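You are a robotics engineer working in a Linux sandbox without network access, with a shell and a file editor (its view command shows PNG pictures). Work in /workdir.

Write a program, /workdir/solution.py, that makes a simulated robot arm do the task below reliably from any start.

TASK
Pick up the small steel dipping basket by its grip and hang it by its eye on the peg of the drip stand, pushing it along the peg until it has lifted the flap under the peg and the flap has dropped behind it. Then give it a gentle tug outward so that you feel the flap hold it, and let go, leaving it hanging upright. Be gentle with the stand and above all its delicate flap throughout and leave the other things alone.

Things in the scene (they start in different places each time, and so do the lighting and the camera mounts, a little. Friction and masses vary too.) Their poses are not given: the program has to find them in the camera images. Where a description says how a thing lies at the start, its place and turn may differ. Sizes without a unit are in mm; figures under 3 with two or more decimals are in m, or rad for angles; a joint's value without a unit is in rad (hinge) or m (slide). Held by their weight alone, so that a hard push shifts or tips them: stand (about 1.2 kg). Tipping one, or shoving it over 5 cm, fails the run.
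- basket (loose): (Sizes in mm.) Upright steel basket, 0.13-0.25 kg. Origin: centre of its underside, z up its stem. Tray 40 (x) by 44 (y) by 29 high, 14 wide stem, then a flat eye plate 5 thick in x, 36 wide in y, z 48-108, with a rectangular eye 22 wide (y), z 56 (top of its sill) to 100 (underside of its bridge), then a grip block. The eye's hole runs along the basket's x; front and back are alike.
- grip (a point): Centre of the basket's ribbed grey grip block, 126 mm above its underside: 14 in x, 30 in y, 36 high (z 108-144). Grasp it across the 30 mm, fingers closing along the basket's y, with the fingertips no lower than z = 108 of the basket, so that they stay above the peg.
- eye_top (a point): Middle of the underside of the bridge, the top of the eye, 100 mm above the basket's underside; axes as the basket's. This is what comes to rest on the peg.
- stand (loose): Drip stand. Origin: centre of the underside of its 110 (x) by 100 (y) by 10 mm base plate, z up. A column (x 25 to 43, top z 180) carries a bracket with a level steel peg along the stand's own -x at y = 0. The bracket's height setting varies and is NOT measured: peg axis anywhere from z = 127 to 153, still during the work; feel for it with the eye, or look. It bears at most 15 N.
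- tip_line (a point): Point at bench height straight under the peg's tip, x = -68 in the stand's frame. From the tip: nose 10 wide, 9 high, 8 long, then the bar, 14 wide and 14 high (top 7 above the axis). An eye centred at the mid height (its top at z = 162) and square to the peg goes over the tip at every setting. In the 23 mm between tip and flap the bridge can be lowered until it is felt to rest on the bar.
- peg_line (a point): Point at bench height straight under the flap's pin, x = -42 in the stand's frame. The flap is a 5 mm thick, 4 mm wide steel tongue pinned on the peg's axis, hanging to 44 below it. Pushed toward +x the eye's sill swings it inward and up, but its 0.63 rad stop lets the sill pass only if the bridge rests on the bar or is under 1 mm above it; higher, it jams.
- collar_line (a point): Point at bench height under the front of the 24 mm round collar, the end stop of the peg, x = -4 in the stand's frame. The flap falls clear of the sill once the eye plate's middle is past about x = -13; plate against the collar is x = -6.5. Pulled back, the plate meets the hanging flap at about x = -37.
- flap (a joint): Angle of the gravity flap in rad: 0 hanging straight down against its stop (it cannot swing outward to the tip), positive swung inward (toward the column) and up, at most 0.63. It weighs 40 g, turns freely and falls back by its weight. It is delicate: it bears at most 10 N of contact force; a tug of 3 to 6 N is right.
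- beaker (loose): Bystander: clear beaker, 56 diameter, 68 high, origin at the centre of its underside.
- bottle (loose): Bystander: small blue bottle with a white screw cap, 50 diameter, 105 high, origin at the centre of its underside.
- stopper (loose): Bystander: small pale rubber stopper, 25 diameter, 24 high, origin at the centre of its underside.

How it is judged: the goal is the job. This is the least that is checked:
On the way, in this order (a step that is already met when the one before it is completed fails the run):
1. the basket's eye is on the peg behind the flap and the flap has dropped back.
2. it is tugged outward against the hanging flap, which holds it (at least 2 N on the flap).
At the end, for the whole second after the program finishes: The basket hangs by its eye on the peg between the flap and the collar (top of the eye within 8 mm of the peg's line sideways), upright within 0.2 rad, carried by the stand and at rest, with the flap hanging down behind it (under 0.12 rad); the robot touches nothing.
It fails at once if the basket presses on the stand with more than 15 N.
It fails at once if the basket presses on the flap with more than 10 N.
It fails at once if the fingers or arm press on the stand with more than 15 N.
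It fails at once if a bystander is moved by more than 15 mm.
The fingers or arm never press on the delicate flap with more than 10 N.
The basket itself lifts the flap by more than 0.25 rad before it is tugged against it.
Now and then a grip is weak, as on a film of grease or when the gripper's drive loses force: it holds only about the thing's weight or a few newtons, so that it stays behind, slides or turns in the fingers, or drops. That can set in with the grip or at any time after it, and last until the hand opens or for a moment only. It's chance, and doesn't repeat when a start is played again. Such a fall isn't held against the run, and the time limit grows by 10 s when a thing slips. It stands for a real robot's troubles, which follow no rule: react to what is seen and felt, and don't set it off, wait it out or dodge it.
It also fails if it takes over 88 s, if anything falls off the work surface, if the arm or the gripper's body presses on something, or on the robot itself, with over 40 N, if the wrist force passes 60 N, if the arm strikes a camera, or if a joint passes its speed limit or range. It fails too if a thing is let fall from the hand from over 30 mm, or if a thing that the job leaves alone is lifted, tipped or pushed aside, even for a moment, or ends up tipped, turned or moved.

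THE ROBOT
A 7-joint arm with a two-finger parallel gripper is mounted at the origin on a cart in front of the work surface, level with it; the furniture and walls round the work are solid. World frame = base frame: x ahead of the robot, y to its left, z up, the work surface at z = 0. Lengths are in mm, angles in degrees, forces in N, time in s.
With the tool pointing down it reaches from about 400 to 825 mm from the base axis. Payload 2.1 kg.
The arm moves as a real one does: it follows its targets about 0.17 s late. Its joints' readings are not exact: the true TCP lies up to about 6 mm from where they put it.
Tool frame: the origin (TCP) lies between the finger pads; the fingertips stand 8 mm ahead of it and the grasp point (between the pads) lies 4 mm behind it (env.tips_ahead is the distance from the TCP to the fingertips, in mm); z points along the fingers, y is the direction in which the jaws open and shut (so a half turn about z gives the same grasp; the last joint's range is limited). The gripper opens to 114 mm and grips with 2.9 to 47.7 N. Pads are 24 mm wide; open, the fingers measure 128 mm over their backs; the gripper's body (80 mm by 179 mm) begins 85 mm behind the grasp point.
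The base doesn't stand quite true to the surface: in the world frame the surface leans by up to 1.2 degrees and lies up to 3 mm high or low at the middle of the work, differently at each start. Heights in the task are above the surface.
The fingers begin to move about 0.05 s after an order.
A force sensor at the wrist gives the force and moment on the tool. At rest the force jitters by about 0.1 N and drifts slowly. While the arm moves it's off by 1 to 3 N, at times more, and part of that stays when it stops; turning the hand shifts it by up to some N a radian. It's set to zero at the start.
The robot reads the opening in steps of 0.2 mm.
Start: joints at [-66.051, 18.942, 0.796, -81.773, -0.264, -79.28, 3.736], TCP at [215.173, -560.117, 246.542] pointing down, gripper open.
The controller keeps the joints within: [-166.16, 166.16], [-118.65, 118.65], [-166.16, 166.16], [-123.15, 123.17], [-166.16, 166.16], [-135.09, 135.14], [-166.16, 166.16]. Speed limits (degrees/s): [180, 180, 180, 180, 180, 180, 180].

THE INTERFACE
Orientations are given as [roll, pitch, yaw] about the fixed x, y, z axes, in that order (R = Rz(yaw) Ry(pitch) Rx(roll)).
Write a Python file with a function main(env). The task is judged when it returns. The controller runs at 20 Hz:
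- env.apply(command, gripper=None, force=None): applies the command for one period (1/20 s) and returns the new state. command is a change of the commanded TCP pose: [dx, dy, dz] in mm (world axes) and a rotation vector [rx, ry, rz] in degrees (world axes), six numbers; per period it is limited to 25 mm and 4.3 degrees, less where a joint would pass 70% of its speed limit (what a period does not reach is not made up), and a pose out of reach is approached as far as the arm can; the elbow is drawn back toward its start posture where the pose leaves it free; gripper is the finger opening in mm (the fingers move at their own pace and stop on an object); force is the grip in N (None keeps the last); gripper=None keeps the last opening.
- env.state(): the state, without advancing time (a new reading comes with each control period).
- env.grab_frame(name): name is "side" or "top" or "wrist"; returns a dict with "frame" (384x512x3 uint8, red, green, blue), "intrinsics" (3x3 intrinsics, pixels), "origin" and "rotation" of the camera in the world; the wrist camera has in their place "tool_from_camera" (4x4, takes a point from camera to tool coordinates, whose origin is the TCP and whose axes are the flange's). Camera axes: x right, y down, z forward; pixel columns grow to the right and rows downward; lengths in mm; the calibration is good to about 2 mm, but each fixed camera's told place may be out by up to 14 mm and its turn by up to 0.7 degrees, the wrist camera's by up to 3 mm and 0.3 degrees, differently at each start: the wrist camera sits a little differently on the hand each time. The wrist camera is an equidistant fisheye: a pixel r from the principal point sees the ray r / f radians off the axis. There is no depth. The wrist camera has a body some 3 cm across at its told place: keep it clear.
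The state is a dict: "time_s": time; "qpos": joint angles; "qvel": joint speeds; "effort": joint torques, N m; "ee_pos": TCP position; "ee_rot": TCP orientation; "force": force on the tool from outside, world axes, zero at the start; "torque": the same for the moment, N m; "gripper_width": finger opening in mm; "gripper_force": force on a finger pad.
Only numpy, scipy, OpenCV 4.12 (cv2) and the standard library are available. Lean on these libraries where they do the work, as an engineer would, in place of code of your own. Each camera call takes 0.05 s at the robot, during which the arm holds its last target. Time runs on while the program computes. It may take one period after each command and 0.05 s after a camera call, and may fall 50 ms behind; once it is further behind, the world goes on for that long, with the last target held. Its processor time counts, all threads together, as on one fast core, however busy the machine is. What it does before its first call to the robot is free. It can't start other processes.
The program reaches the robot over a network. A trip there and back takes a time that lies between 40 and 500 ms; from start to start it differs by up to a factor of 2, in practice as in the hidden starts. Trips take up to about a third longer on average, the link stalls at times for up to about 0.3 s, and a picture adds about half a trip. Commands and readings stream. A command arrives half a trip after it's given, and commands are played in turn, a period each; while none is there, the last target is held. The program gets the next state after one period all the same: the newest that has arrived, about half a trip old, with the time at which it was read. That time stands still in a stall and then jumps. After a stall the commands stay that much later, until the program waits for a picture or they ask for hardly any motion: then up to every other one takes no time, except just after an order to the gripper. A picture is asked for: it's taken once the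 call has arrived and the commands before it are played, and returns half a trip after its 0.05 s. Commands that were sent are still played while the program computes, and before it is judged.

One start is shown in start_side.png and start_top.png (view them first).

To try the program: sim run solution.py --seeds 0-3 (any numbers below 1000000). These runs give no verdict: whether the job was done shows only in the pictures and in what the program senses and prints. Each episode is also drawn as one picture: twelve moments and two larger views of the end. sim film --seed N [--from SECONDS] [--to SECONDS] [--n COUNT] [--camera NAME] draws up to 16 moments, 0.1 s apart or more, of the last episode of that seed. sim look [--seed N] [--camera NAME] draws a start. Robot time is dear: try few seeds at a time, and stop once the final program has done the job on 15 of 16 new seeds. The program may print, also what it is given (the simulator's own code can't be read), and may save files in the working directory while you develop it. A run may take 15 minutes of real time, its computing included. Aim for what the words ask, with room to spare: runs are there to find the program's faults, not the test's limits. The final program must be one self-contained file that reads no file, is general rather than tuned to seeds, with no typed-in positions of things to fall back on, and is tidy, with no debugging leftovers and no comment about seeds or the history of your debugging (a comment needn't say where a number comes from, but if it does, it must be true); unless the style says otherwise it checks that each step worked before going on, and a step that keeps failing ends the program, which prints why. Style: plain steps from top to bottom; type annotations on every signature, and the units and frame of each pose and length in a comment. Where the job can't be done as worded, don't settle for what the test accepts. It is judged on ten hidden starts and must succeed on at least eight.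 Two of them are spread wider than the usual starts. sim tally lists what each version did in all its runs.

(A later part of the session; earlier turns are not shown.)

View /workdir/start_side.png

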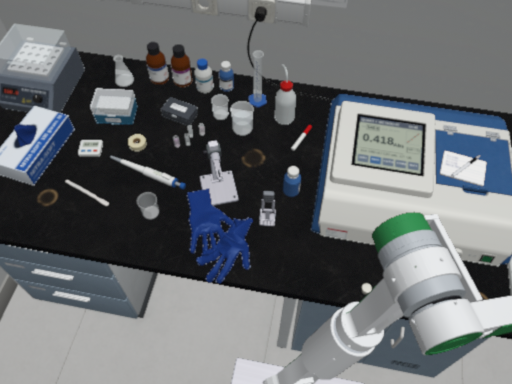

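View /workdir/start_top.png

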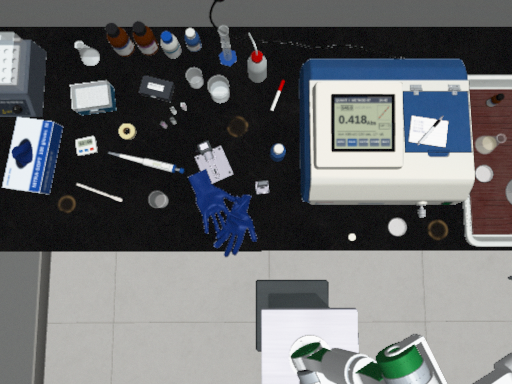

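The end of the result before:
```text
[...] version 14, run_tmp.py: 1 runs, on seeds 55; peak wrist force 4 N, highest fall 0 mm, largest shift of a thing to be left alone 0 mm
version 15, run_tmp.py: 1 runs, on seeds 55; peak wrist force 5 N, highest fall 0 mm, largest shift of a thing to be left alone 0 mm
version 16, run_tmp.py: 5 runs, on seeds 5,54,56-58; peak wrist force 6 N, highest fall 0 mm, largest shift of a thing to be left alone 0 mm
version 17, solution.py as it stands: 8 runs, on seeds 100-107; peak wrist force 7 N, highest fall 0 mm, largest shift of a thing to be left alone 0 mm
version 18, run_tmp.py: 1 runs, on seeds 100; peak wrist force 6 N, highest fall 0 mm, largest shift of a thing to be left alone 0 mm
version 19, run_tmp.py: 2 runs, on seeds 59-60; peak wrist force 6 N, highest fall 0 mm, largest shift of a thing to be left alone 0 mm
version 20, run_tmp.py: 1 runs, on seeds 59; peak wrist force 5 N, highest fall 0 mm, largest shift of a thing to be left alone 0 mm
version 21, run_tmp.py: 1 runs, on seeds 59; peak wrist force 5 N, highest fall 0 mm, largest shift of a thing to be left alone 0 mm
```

```bash
cd /workdir && sed -n 296,582p dev.py
```

```bash
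cd /workdir && sim tally --help; sim --help; ls -lt pics | head -70
```

```text
    return frame_of(change), rise + change[6], float(matched)


def best_fit(view: View, model: Model, guesses: list[Array], spread: Any) -> tuple[Array, float]:
    """The best of the fits from several poses, likeliest first (mm, world), and its matched share."""
    best = (guesses[0], 0.0)
    for guess in guesses:
        frame, _, matched = fit([view], model, guess, 0, spread, reaches=(4, 2, 2))
        if matched > best[1]:
            best = (frame, matched)
        if matched > 0.93:
            break
    return best


# ---------------------------------------------------------------- moving and feeling

class Trouble(Exception):
    """A step did not work; the message says how."""


class Slip(Trouble):
    """The grip has given way."""


class Arm:
    """The robot, with its commanded tool pose (`target`, mm, world) and its latest readings."""

    def __init__(self, env: Any) -> None:
        self.env = env
        self.states = deque([env.state()], maxlen=8)
        self.target = self.tool()
        self.tare = np.zeros(3)  # N, world: the force reading that means "touching nothing"
        self.holding = False

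    def tool(self) -> Array:
        """Measured tool pose (mm, world)."""
        return pose(self.states[-1]["ee_pos"], self.states[-1]["ee_rot"])

    def mean(self, key: str, count: int) -> Array:
        """Mean of a reading over the last `count` periods."""
        return np.mean([state[key] for state in list(self.states)[-count:]], axis=0)

    def force(self, count: int = 3) -> Array:
        """Contact force on the tool (N, world) over the last `count` periods."""
        return self.mean("force", count) - self.tare

    def grip_is_weak(self) -> bool:
        """Whether the fingers press clearly less than they were told to."""
        return bool(self.mean("gripper_force", 3) < 0.8 * GRIP_FORCE)

    def lead(self, direction: Array) -> float:
        """How far (mm) the target is ahead of the measured tool along a direction (world)."""
        return float((self.target[:3, 3] - self.states[-1]["ee_pos"]) @ direction)

    def step(self, target: Array, opening: float | None = None) -> None:
        """Command a tool pose (mm, world) and a finger opening (mm) for one period."""
        turn = Rotation.from_matrix(target[:3, :3] @ self.target[:3, :3].T)
        command = np.r_[target[:3, 3] - self.target[:3, 3], turn.as_rotvec(degrees=True)]
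        self.states.append(self.env.apply(command, opening, None if opening is None else GRIP_FORCE))
        self.target = target
        if self.holding and self.states[-1]["gripper_width"] < GRIP_WIDTH - 5:
            self.holding = False
            raise Slip("the basket has left the fingers")

    def wait(self, seconds: float) -> None:
        """Hold the target."""
        for _ in range(round(seconds / PERIOD)):
            self.step(self.target)

    def settle(self) -> None:
        """Wait until the commands have been played and the arm has stopped swaying."""
        self.wait(0.4)
        for _ in range(40):
            fresh = self.states[-1]["time_s"] - self.states[0]["time_s"] > 0.3
            if fresh and np.ptp([state["ee_pos"] for state in self.states], axis=0).max() < 0.5:
                break
            self.wait(PERIOD)

    def look(self) -> View:
        """Take a wrist picture at rest."""
        self.settle()
        return self.snap()

    def snap(self) -> View:
        """Take a wrist picture now."""
        picture = self.env.grab_frame("wrist")
        return View(picture, self.env.state())

    def glide(self, goal: Array, speed: float = 120) -> None:
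        """Move smoothly in a straight line to a tool pose (mm, world) at a mean speed (mm/s)."""
        start = self.target
        shift = goal[:3, 3] - start[:3, 3]
        turn = Rotation.from_matrix(goal[:3, :3] @ start[:3, :3].T).as_rotvec(degrees=True)
        distance = np.linalg.norm(shift)
        for share in ease(max(0.3, distance ** 0.5 / 8, distance / speed, np.linalg.norm(turn) / 40)):
            target = pose(start[:3, 3] + share * shift)
            turned = Rotation.from_rotvec(share * turn, degrees=True)
            target[:3, :3] = turned.as_matrix() @ start[:3, :3]
            self.step(target)

    def creep(self, direction: Array, distance: float, speed: float, limit: float) -> bool:
        """Go up to `distance` mm along a direction (world) at `speed` mm/s; True if `limit` N resist.

        The target is never let far ahead of the tool, so that late readings can't build up force.
        """
        for _ in range(round((2 * distance / speed + 2) / PERIOD)):
            lead = self.lead(direction)
            if -self.force() @ direction > limit:
                self.step(pose(-max(lead, 0) * direction) @ self.target)
                return True
            if distance <= 0 and lead < 0.6:
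                break
            advance = min(speed * PERIOD, distance) if lead < 0.6 + 0.45 * speed else 0
            distance -= advance
            self.step(pose(advance * direction) @ self.target)
        return False

    def fingers(self, opening: float) -> None:
        """Move the fingers to an opening (mm) and wait until they are there or grip something."""
        self.holding = False
        self.step(self.target, opening)
        for _ in range(40):
            self.wait(PERIOD)
            state = self.states[-1]
            gripping = opening < GRIP_WIDTH and state["gripper_force"] > GRIP_FORCE / 2
            if gripping or abs(state["gripper_width"] - opening) < 2:
                break


def ease(seconds: float) -> Array:
    """Share of a minimum-jerk move that is done after each period."""
    time = np.linspace(0, 1, round(seconds / PERIOD) + 1)[1:]
    return time ** 3 * (10 - 15 * time + 6 * time ** 2)


def pointing_down(xyz: Any, yaw: float) -> Array:
    """Tool pose at a position (mm, world), fingers down, the camera's side toward yaw (degrees)."""
    return pose(xyz, (180, 0, yaw))


def around_base(radius: float, azimuth: float, z: float, yaw: float) -> Array:
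    """Downward tool pose (world) from its radius and z (mm), azimuth and yaw (degrees)."""
    return pointing_down(place(pose(rpy=(0, 0, azimuth)), (radius, 0, z)), yaw)


@dataclass
class Stand:
    """What is known of the stand; it is corrected whenever the stand is seen or felt."""

    frame: Array  # pose in mm, world
    rise: float   # mm, stand frame: z of the peg's axis

    @property
    def peg(self) -> Array:
        """The peg frame (mm, world)."""
        over_flap = place(self.frame, (FLAP_X, 0, self.rise + 7))
        return pose(over_flap, (0, 0, heading(self.frame))) @ pose((-FLAP_X, 0, 0))

    def follow(self, view: View) -> None:
        """Allow for the stand having slid, from the top of its column in a close picture."""
        frame, _, matched = fit([view], COLUMN, self.frame, self.rise,
                                (4, 4, 0.1, 0.05, 0.05, 0.2, 1), reaches=(12, 6, 3, 2))
        print("DBG follow", place(np.linalg.inv(self.frame), frame[:3, 3]), matched)
        if matched > 0.6 and np.linalg.norm(frame[:2, 3] - self.frame[:2, 3]) > 2:
            self.frame = frame


def tool_for(peg: Array, hold: Array, eye: Any, lean: float = 0) -> Array:
    """Tool pose (mm, world) that puts the top of the eye at `eye` (mm, peg frame).

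    The basket is upright, or its top tilted toward the column by `lean` (degrees). `hold`, here
    and below, is the basket's pose in the tool frame (mm).
    """
    turned_in_hand = np.degrees(np.arcsin(hold[0, 2]))
    return peg @ pose(eye, (180, lean - turned_in_hand, 0)) @ pose(-place(hold, EYE_TOP))


def eye_at(peg: Array, hold: Array, tool: Array) -> Array:
    """Top of the eye (mm, peg frame) for a tool pose (mm, world)."""
    return place(np.linalg.inv(peg) @ tool @ hold, EYE_TOP)


# ---------------------------------------------------------------- the steps

def survey(arm: Arm) -> list[View]:
    """Swing over the bench, rising first, and picture it from each of the survey poses."""
    x, y, z = arm.target[:3, 3]
    start = np.array([np.hypot(x, y), np.degrees(np.arctan2(y, x)), z, heading(arm.target)])
    for share in ease(3.2):
        shares = (share, share, min(1, 3 * share), share)
        arm.step(around_base(*(start + (SURVEY[0] - start) * shares)))
    views = [arm.look()]
    arm.target = arm.tool()  # the first reading was taken before the arm had settled
    for viewpoint in SURVEY[1:]:
        arm.glide(around_base(*viewpoint))
        views.append(arm.look())
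    return views


def find_stand(views: list[View]) -> Stand:
    """Find the stand, whose peg points to the robot's side of the bench."""
    frame, rise, score = search(views, STAND, range(-40, 101, 5), [(0, 130), (0, 140), (0, 150)])
    frame, rise, matched = fit(views, STAND, frame, rise, (4, 4, 4, 0.3, 0.3, 4, 8))
    if score < 0.35 or matched < 0.45:
        raise Trouble("the stand is not to be seen")
    return Stand(frame, rise)


def find_on_bench(arm: Arm, views: list[View], stand: Stand) -> Array:
    """Find the standing basket, confirm it from close above and return its pose (mm, world)."""
    cells = place(np.linalg.inv(stand.frame), np.dstack([GRID_X, GRID_Y, 0 * GRID_X]))
    allowed = (np.abs(cells[..., 0]) > 68) | (np.abs(cells[..., 1]) > 60)
    yaws = heading(stand.frame) + np.arange(-84, 91, 12)
    for _ in range(3):
        basket, _, _ = search(views, BASKET_AFAR, yaws, [(-6, 0), (0, 0), (6, 0)], allowed)
        basket, _, _ = fit(views, BASKET_ABOVE, basket, 0, (4, 4, 3, 0.3, 0.3, 15, 1))
        allowed &= np.hypot(GRID_X - basket[0, 3], GRID_Y - basket[1, 3]) > 25
        arm.glide(pointing_down(place(basket, (0, 0, HOVER_Z)), heading(basket)))
        basket, _, matched = fit([arm.look()], BASKET_ABOVE, basket, 0,
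                                 (4, 4, 3, 0.5, 0.5, 10, 1), reaches=(9, 5, 3, 2, 2))
        print("DBG bench", pp(basket), matched)
        if matched > 0.68:
            return basket
        arm.glide(pose(50 * UP) @ arm.target)
    raise Trouble("no upright basket is to be seen on the bench")


def find_set_down(arm: Arm, bench_z: float) -> Array | None:
    """Pose (mm, world) of a basket that stands between the open fingers (bench z in mm, world)."""
    view = arm.look()
    below = pose((*view.tool[:2, 3], bench_z), (0, 0, heading(view.tool)))
    guesses = [below @ pose((x, 0, 0)) for x in sorted(range(-12, 13, 3), key=abs)]
    basket, matched = best_fit(view, BASKET_IN_HAND, guesses, (3, 3, 3, 0.5, 0.5, 5, 1))
    print("DBG bench open", pp(np.linalg.inv(below) @ basket), matched)
    return basket if matched > 0.5 else None


def find_hanging(arm: Arm, stand: Stand) -> tuple[Array | None, bool]:
    """Pose (mm, world) about which the basket hangs between the open fingers; is it at rest?"""
    views = [arm.look()]
    for pause in (0, 0.1):  # uneven, so that a swing can't keep time with the pictures
        arm.wait(pause)
        views.append(arm.snap())
    stand.follow(views[0])
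    from_world = np.linalg.inv(stand.peg)
    x = place(from_world, views[0].tool[:3, 3])[0]  # mm, peg frame
    shifts, leans = (0, 3, -3, 6, -6, 9, -9), []    # mm along the peg; degrees
    for view in views:
        guesses = [swung_about(stand.peg @ pose((x + shift, 0, -EYE_TOP[2])), EYE_TOP[2], lean)
                   for lean in (0, -6, 6) for shift in shifts]
        basket, matched = best_fit(view, BASKET_ON_PEG, guesses, (3, 2, 1.5, 1, 3, 4, 1))
        print("DBG hanging", pp(from_world @ basket @ pose(EYE_TOP)), round(matched, 2))
        if matched > 0.5:
            eye, shifts = place(from_world @ basket, EYE_TOP), (0,)
            x = eye[0]
            leans.append(np.degrees(np.arcsin((from_world @ basket)[0, 2])))
    if not leans:
        return None, False
    at_rest = len(leans) == len(views) and np.abs(leans).max() < 4 and np.ptp(leans) < 2
    return stand.peg @ pose(eye - EYE_TOP), at_rest


def grasp(arm: Arm, basket: Array, on_peg: bool) -> Array:
    """Grip the basket (pose in mm, world) and return the hold."""
    arm.glide(pointing_down(place(basket, (0, 0, GRASP_Z)), heading(basket)))
    arm.settle()
    arm.tare = arm.mean("force", 5)
    arm.fingers(0)
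    view = arm.look()
    if abs(view.opening - GRIP_WIDTH) > 3:
        raise Trouble(f"the fingers closed to {view.opening:.0f} mm, not on the grip")
    arm.holding = True
    if on_peg:  # it may have been caught in mid-swing
        guesses = [swung_about(basket, EYE_TOP[2], lean) for lean in TRIAL_LEANS]
        basket, matched = best_fit(view, BASKET_ON_PEG, guesses, (3, 3, 1.5, 0.3, 3, 2, 1))
    else:
        basket, _, matched = fit([view], BASKET_IN_HAND, basket, 0, (3, 3, 2, 0.3, 1, 2, 1))
    hold = np.linalg.inv(view.tool) @ basket
    x, _, z = place(np.linalg.inv(hold), (0, 0, arm.env.tips_ahead))  # fingertips, basket frame
    print("DBG hold", pp(hold @ pose(EYE_TOP, (180, 0, 0))), round(matched, 2))
    if matched < 0.4 or abs(x) > 7 or not SHOULDER_Z + 1 < z < SHOULDER_Z + 15:
        raise Trouble("the basket does not sit well in the fingers")
    return hold


def check_hold(arm: Arm, hold: Array, model: Model) -> View:
```

```text
usage: sim tally [-h] [program]

positional arguments:
  program

options:
  -h, --help  show this help message and exit
usage: sim [-h] {run,look,film,tally} ...

positional arguments:
  {run,look,film,tally}

options:
  -h, --help            show this help message and exit
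total 59724
-rw-r--r-- 1 agent agent 801340 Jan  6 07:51 film_63_59.png
-rw-r--r-- 1 agent agent 819135 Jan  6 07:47 film_62_59.png
-rw-r--r-- 1 agent agent 800656 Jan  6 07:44 film_61_60.png
-rw-r--r-- 1 agent agent 822445 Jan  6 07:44 film_61_59.png
-rw-r--r-- 1 agent agent 812925 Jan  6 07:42 film_59_100.png
-rw-r--r-- 1 agent agent 802903 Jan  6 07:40 film_58_107.png
-rw-r--r-- 1 agent agent 814137 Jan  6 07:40 film_58_106.png
-rw-r--r-- 1 agent agent 815924 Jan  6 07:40 film_58_105.png
-rw-r--r-- 1 agent agent 779424 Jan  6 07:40 film_58_104.png
-rw-r--r-- 1 agent agent 813274 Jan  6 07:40 film_58_103.png
-rw-r--r-- 1 agent agent 793362 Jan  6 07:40 film_58_102.png
-rw-r--r-- 1 agent agent 838280 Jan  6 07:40 film_58_101.png
-rw-r--r-- 1 agent agent 810382 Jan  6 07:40 film_58_100.png
-rw-r--r-- 1 agent agent 816792 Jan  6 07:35 film_50_58.png
-rw-r--r-- 1 agent agent 811706 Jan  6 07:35 film_50_57.png
-rw-r--r-- 1 agent agent 814775 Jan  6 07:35 film_50_56.png
-rw-r--r-- 1 agent agent 814030 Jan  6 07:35 film_50_54.png
-rw-r--r-- 1 agent agent 793081 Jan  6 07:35 film_50_5.png
-rw-r--r-- 1 agent agent 833655 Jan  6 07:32 film_45_55.png
-rw-r--r-- 1 agent agent 820437 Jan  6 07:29 film_44_55.png
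-rw-r--r-- 1 agent agent 803861 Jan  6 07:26 film_43_54.png
-rw-r--r-- 1 agent agent 808654 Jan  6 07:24 film_42_5.png
-rw-r--r-- 1 agent agent 808930 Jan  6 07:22 film_41_53.png
-rw-r--r-- 1 agent agent 788392 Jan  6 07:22 film_41_52.png
-rw-r--r-- 1 agent agent 807987 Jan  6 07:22 film_41_51.png
-rw-r--r-- 1 agent agent 798260 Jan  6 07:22 film_41_50.png
-rw-r--r-- 1 agent agent 836811 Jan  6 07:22 film_41_49.png
-rw-r--r-- 1 agent agent 829700 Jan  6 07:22 film_41_48.png
-rw-r--r-- 1 agent agent 816500 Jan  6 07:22 film_41_47.png
-rw-r--r-- 1 agent agent 813108 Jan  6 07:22 film_41_45.png
-rw-r--r-- 1 agent agent 812902 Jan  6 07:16 film_33_47.png
-rw-r--r-- 1 agent agent 819401 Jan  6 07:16 film_33_46.png
-rw-r--r-- 1 agent agent 807737 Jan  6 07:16 film_33_45.png
-rw-r--r-- 1 agent agent 805159 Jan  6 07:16 film_33_44.png
-rw-r--r-- 1 agent agent 825587 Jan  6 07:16 film_33_43.png
-rw-r--r-- 1 agent agent 818198 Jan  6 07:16 film_33_42.png
-rw-r--r-- 1 agent agent 808218 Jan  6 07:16 film_33_41.png
-rw-r--r-- 1 agent agent 806444 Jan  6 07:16 film_33_40.png
-rw-r--r-- 1 agent agent 811830 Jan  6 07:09 film_25_6.png
-rw-r--r-- 1 agent agent 805371 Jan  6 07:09 film_25_3.png
-rw-r--r-- 1 agent agent 820297 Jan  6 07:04 film_23_8.png
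-rw-r--r-- 1 agent agent 814227 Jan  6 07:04 film_23_7.png
-rw-r--r-- 1 agent agent 817961 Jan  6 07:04 film_23_6.png
-rw-r--r-- 1 agent agent 789651 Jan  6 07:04 film_23_5.png
-rw-r--r-- 1 agent agent 799560 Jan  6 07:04 film_23_4.png
-rw-r--r-- 1 agent agent 804514 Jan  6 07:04 film_23_3.png
-rw-r--r-- 1 agent agent 823352 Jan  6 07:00 film_17_2.png
-rw-r--r-- 1 agent agent 599791 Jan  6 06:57 part_0_0.png
-rw-r--r-- 1 agent agent 809883 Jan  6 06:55 film_16_1.png
-rw-r--r-- 1 agent agent 756052 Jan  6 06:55 film_16_0.png
-rw-r--r-- 1 agent agent 807138 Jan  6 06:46 film_14_1.png
-rw-r--r-- 1 agent agent 832831 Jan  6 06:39 film_13_38.png
-rw-r--r-- 1 agent agent 857260 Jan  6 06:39 film_13_35.png
-rw-r--r-- 1 agent agent 841825 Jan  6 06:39 film_13_34.png
-rw-r--r-- 1 agent agent 844705 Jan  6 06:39 film_13_30.png
-rw-r--r-- 1 agent agent 844566 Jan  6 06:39 film_13_19.png
-rw-r--r-- 1 agent agent 854129 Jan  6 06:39 film_13_14.png
-rw-r--r-- 1 agent agent 854642 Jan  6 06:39 film_13_11.png
-rw-r--r-- 1 agent agent 841651 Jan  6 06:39 film_13_10.png
-rw-r--r-- 1 agent agent 837842 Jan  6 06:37 film_5_1.png
-rw-r--r-- 1 agent agent 308821 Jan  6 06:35 look_37.png
-rw-r--r-- 1 agent agent 297034 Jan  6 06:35 look_36.png
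-rw-r--r-- 1 agent agent 306959 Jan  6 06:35 look_35.png
-rw-r--r-- 1 agent agent 298963 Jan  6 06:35 look_34.png
-rw-r--r-- 1 agent agent 290109 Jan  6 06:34 look_33.png
-rw-r--r-- 1 agent agent 292196 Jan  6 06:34 look_32.png
-rw-r--r-- 1 agent agent 304120 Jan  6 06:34 look_31.png
-rw-r--r-- 1 agent agent 306668 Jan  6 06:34 look_30.png
-rw-r--r-- 1 agent agent 308923 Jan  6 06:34 look_29.png
```

View /workdir/pics/film_33_47.png

View /workdir/pics/film_33_45.png

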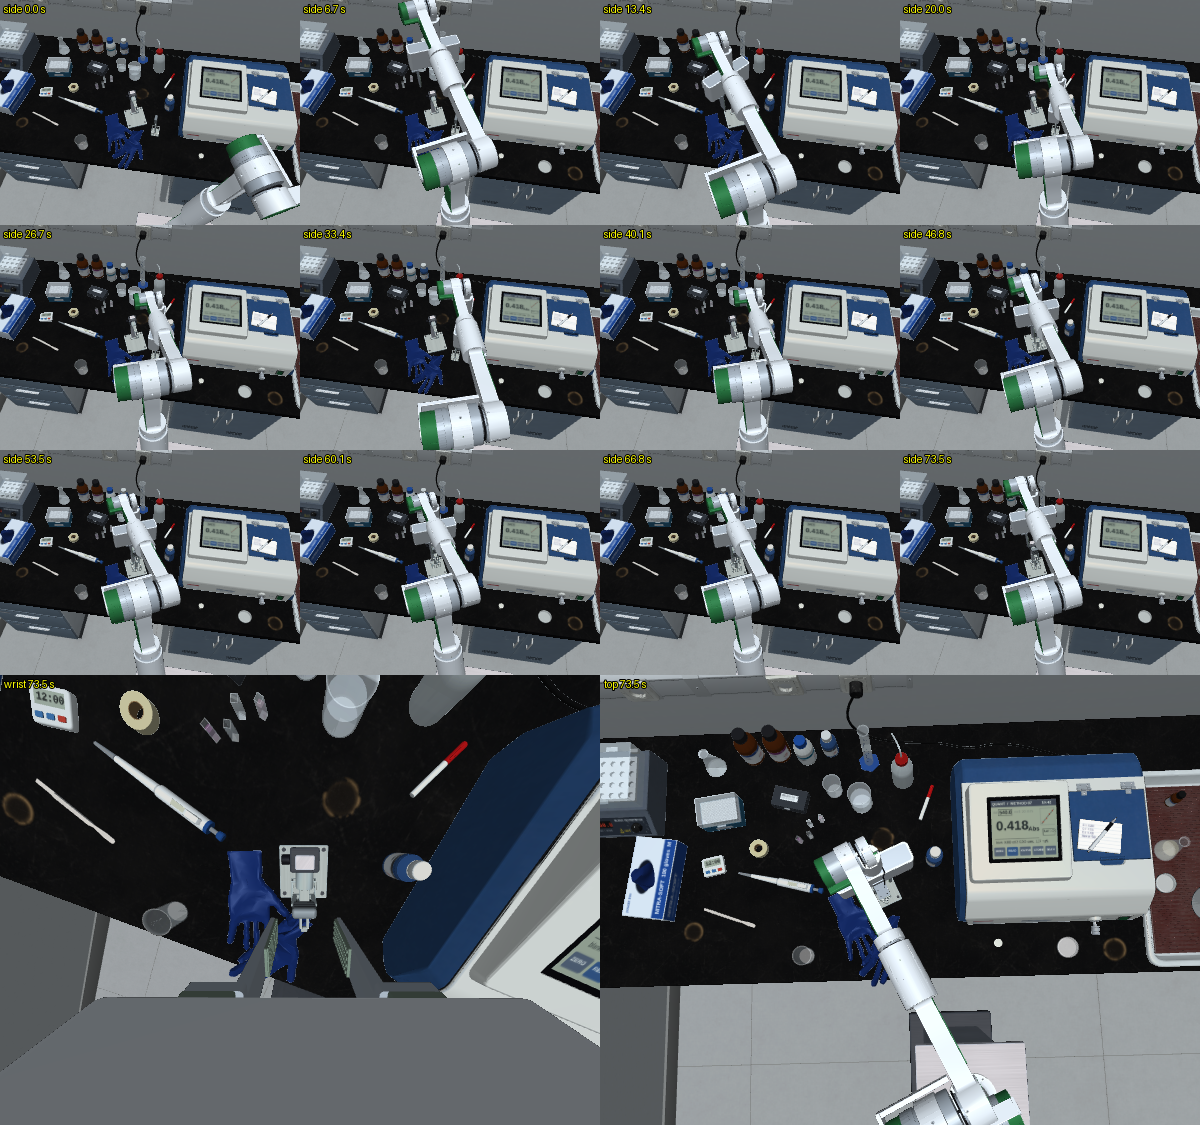

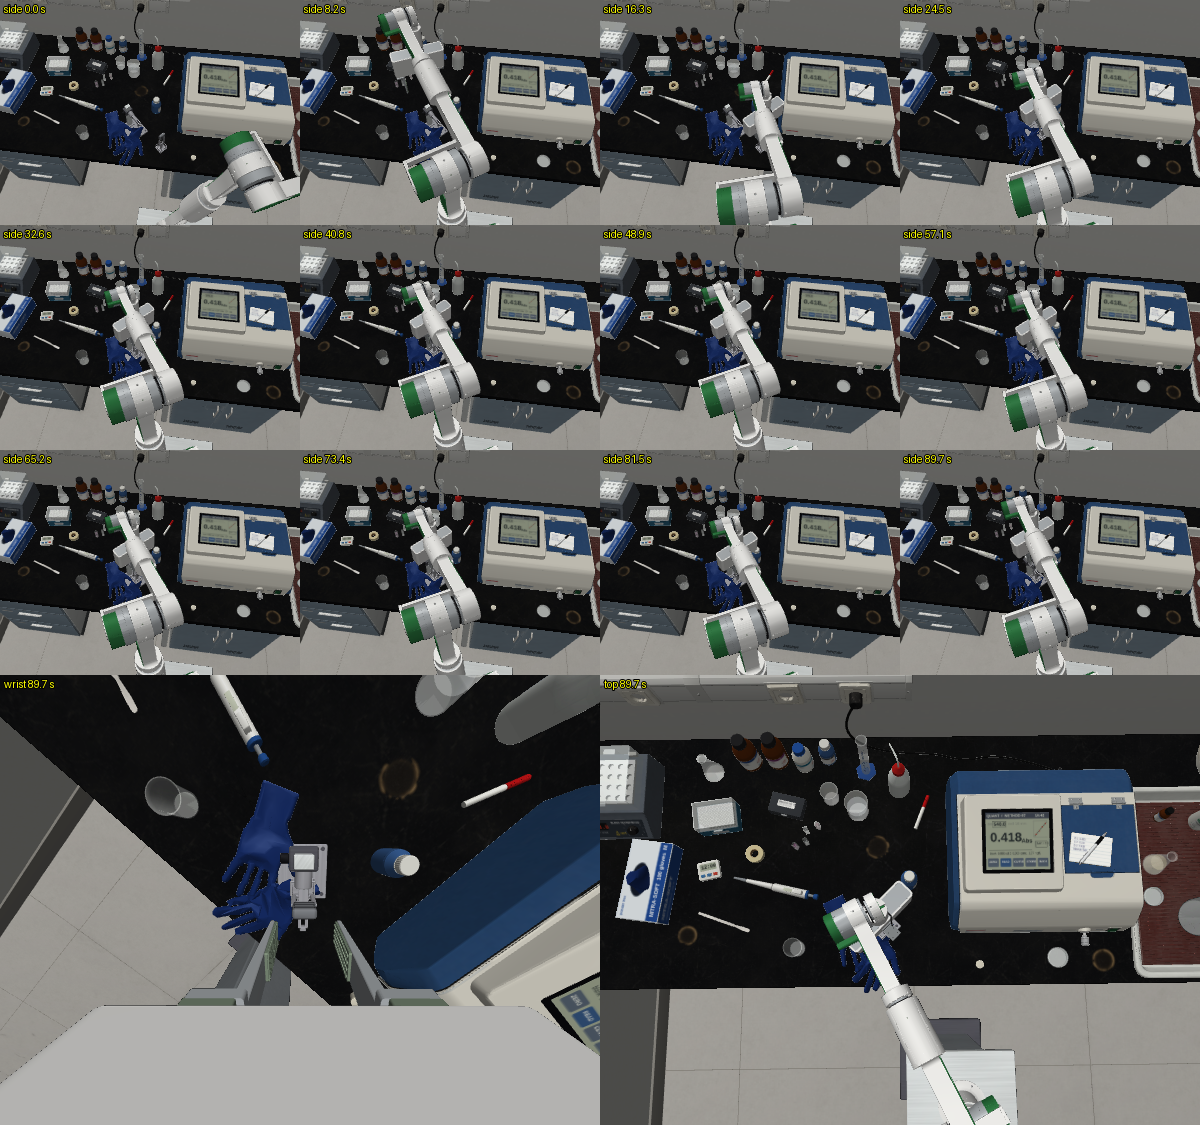

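```bash
cd /workdir && cat > t16.py <<'E'
import cv2,numpy as np
rows=[]
for s in range(40,48):
    im=cv2.imread(f'pics/film_33_{s}.png')
    a=im[70:190,50:250]; b=im[450+70:450+190,900+50:900+250]
    rows.append(cv2.resize(np.hstack([a,b]),None,fx=2,fy=2,interpolation=cv2.INTER_CUBIC))
cv2.imwrite('v.png',np.hstack([np.vstack(rows[:4]),np.vstack(rows[4:])]))
E
python3 t16.py; sim tally run_tmp.py; sim tally solution.py
```

View /workdir/v.png

```text
versions 1-9: 25 runs
version 10, run_tmp.py: 8 runs, on seeds 40-47; peak wrist force 7 N, highest fall 1 mm, largest shift of a thing to be left alone 57 mm
version 11, run_tmp.py: 8 runs, on seeds 45,47-53; peak wrist force 8 N, highest fall 0 mm, largest shift of a thing to be left alone 0 mm
version 12, run_tmp.py: 1 runs, on seeds 5; peak wrist force 2 N, highest fall 30 mm, largest shift of a thing to be left alone 0 mm
version 13, run_tmp.py: 1 runs, on seeds 54; peak wrist force 6 N, highest fall 24 mm, largest shift of a thing to be left alone 0 mm
version 14, run_tmp.py: 1 runs, on seeds 55; peak wrist force 4 N, highest fall 0 mm, largest shift of a thing to be left alone 0 mm
version 15, run_tmp.py: 1 runs, on seeds 55; peak wrist force 5 N, highest fall 0 mm, largest shift of a thing to be left alone 0 mm
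version 16, run_tmp.py: 5 runs, on seeds 5,54,56-58; peak wrist force 6 N, highest fall 0 mm, largest shift of a thing to be left alone 0 mm
version 17, solution.py: 8 runs, on seeds 100-107; peak wrist force 7 N, highest fall 0 mm, largest shift of a thing to be left alone 0 mm
version 18, run_tmp.py: 1 runs, on seeds 100; peak wrist force 6 N, highest fall 0 mm, largest shift of a thing to be left alone 0 mm
version 19, run_tmp.py: 2 runs, on seeds 59-60; peak wrist force 6 N, highest fall 0 mm, largest shift of a thing to be left alone 0 mm
version 20, run_tmp.py: 1 runs, on seeds 59; peak wrist force 5 N, highest fall 0 mm, largest shift of a thing to be left alone 0 mm
version 21, run_tmp.py as it stands: 1 runs, on seeds 59; peak wrist force 5 N, highest fall 0 mm, largest shift of a thing to be left alone 0 mm
versions 1-9: 25 runs
version 10, run_tmp.py: 8 runs, on seeds 40-47; peak wrist force 7 N, highest fall 1 mm, largest shift of a thing to be left alone 57 mm
version 11, run_tmp.py: 8 runs, on seeds 45,47-53; peak wrist force 8 N, highest fall 0 mm, largest shift of a thing to be left alone 0 mm
version 12, run_tmp.py: 1 runs, on seeds 5; peak wrist force 2 N, highest fall 30 mm, largest shift of a thing to be left alone 0 mm
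version 13, run_tmp.py: 1 runs, on seeds 54; peak wrist force 6 N, highest fall 24 mm, largest shift of a thing to be left alone 0 mm
version 14, run_tmp.py: 1 runs, on seeds 55; peak wrist force 4 N, highest fall 0 mm, largest shift of a thing to be left alone 0 mm
version 15, run_tmp.py: 1 runs, on seeds 55; peak wrist force 5 N, highest fall 0 mm, largest shift of a thing to be left alone 0 mm
version 16, run_tmp.py: 5 runs, on seeds 5,54,56-58; peak wrist force 6 N, highest fall 0 mm, largest shift of a thing to be left alone 0 mm
version 17, solution.py as it stands: 8 runs, on seeds 100-107; peak wrist force 7 N, highest fall 0 mm, largest shift of a thing to be left alone 0 mm
version 18, run_tmp.py: 1 runs, on seeds 100; peak wrist force 6 N, highest fall 0 mm, largest shift of a thing to be left alone 0 mm
version 19, run_tmp.py: 2 runs, on seeds 59-60; peak wrist force 6 N, highest fall 0 mm, largest shift of a thing to be left alone 0 mm
version 20, run_tmp.py: 1 runs, on seeds 59; peak wrist force 5 N, highest fall 0 mm, largest shift of a thing to be left alone 0 mm
version 21, run_tmp.py: 1 runs, on seeds 59; peak wrist force 5 N, highest fall 0 mm, largest shift of a thing to be left alone 0 mm
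```

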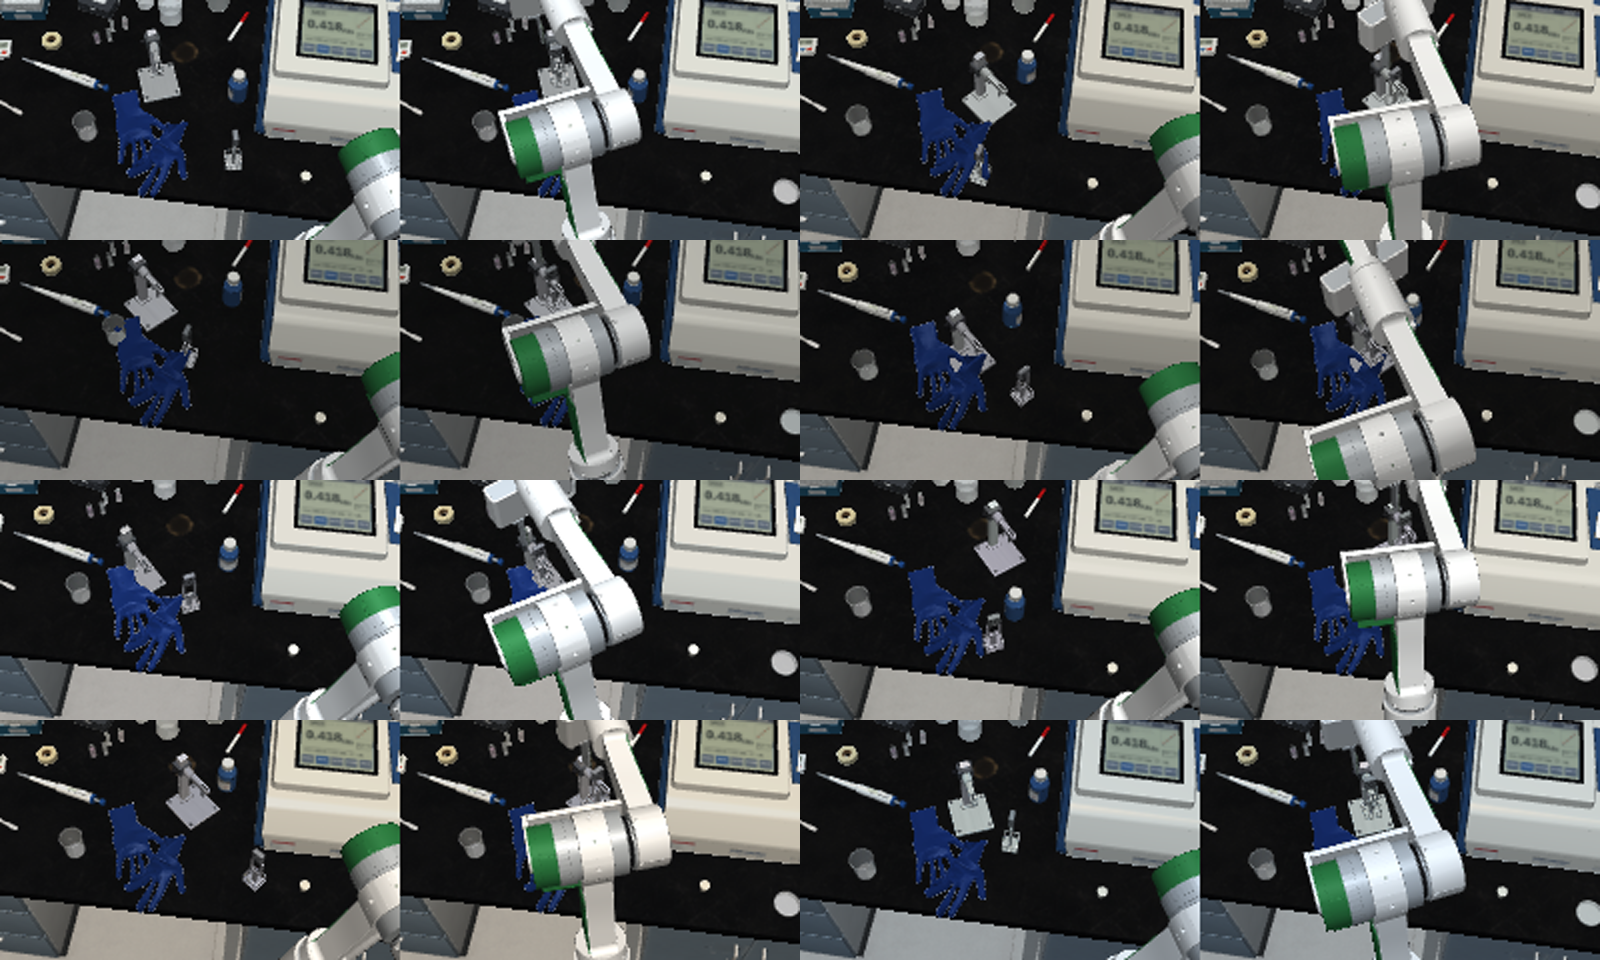

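View /workdir/pics/film_33_46.png

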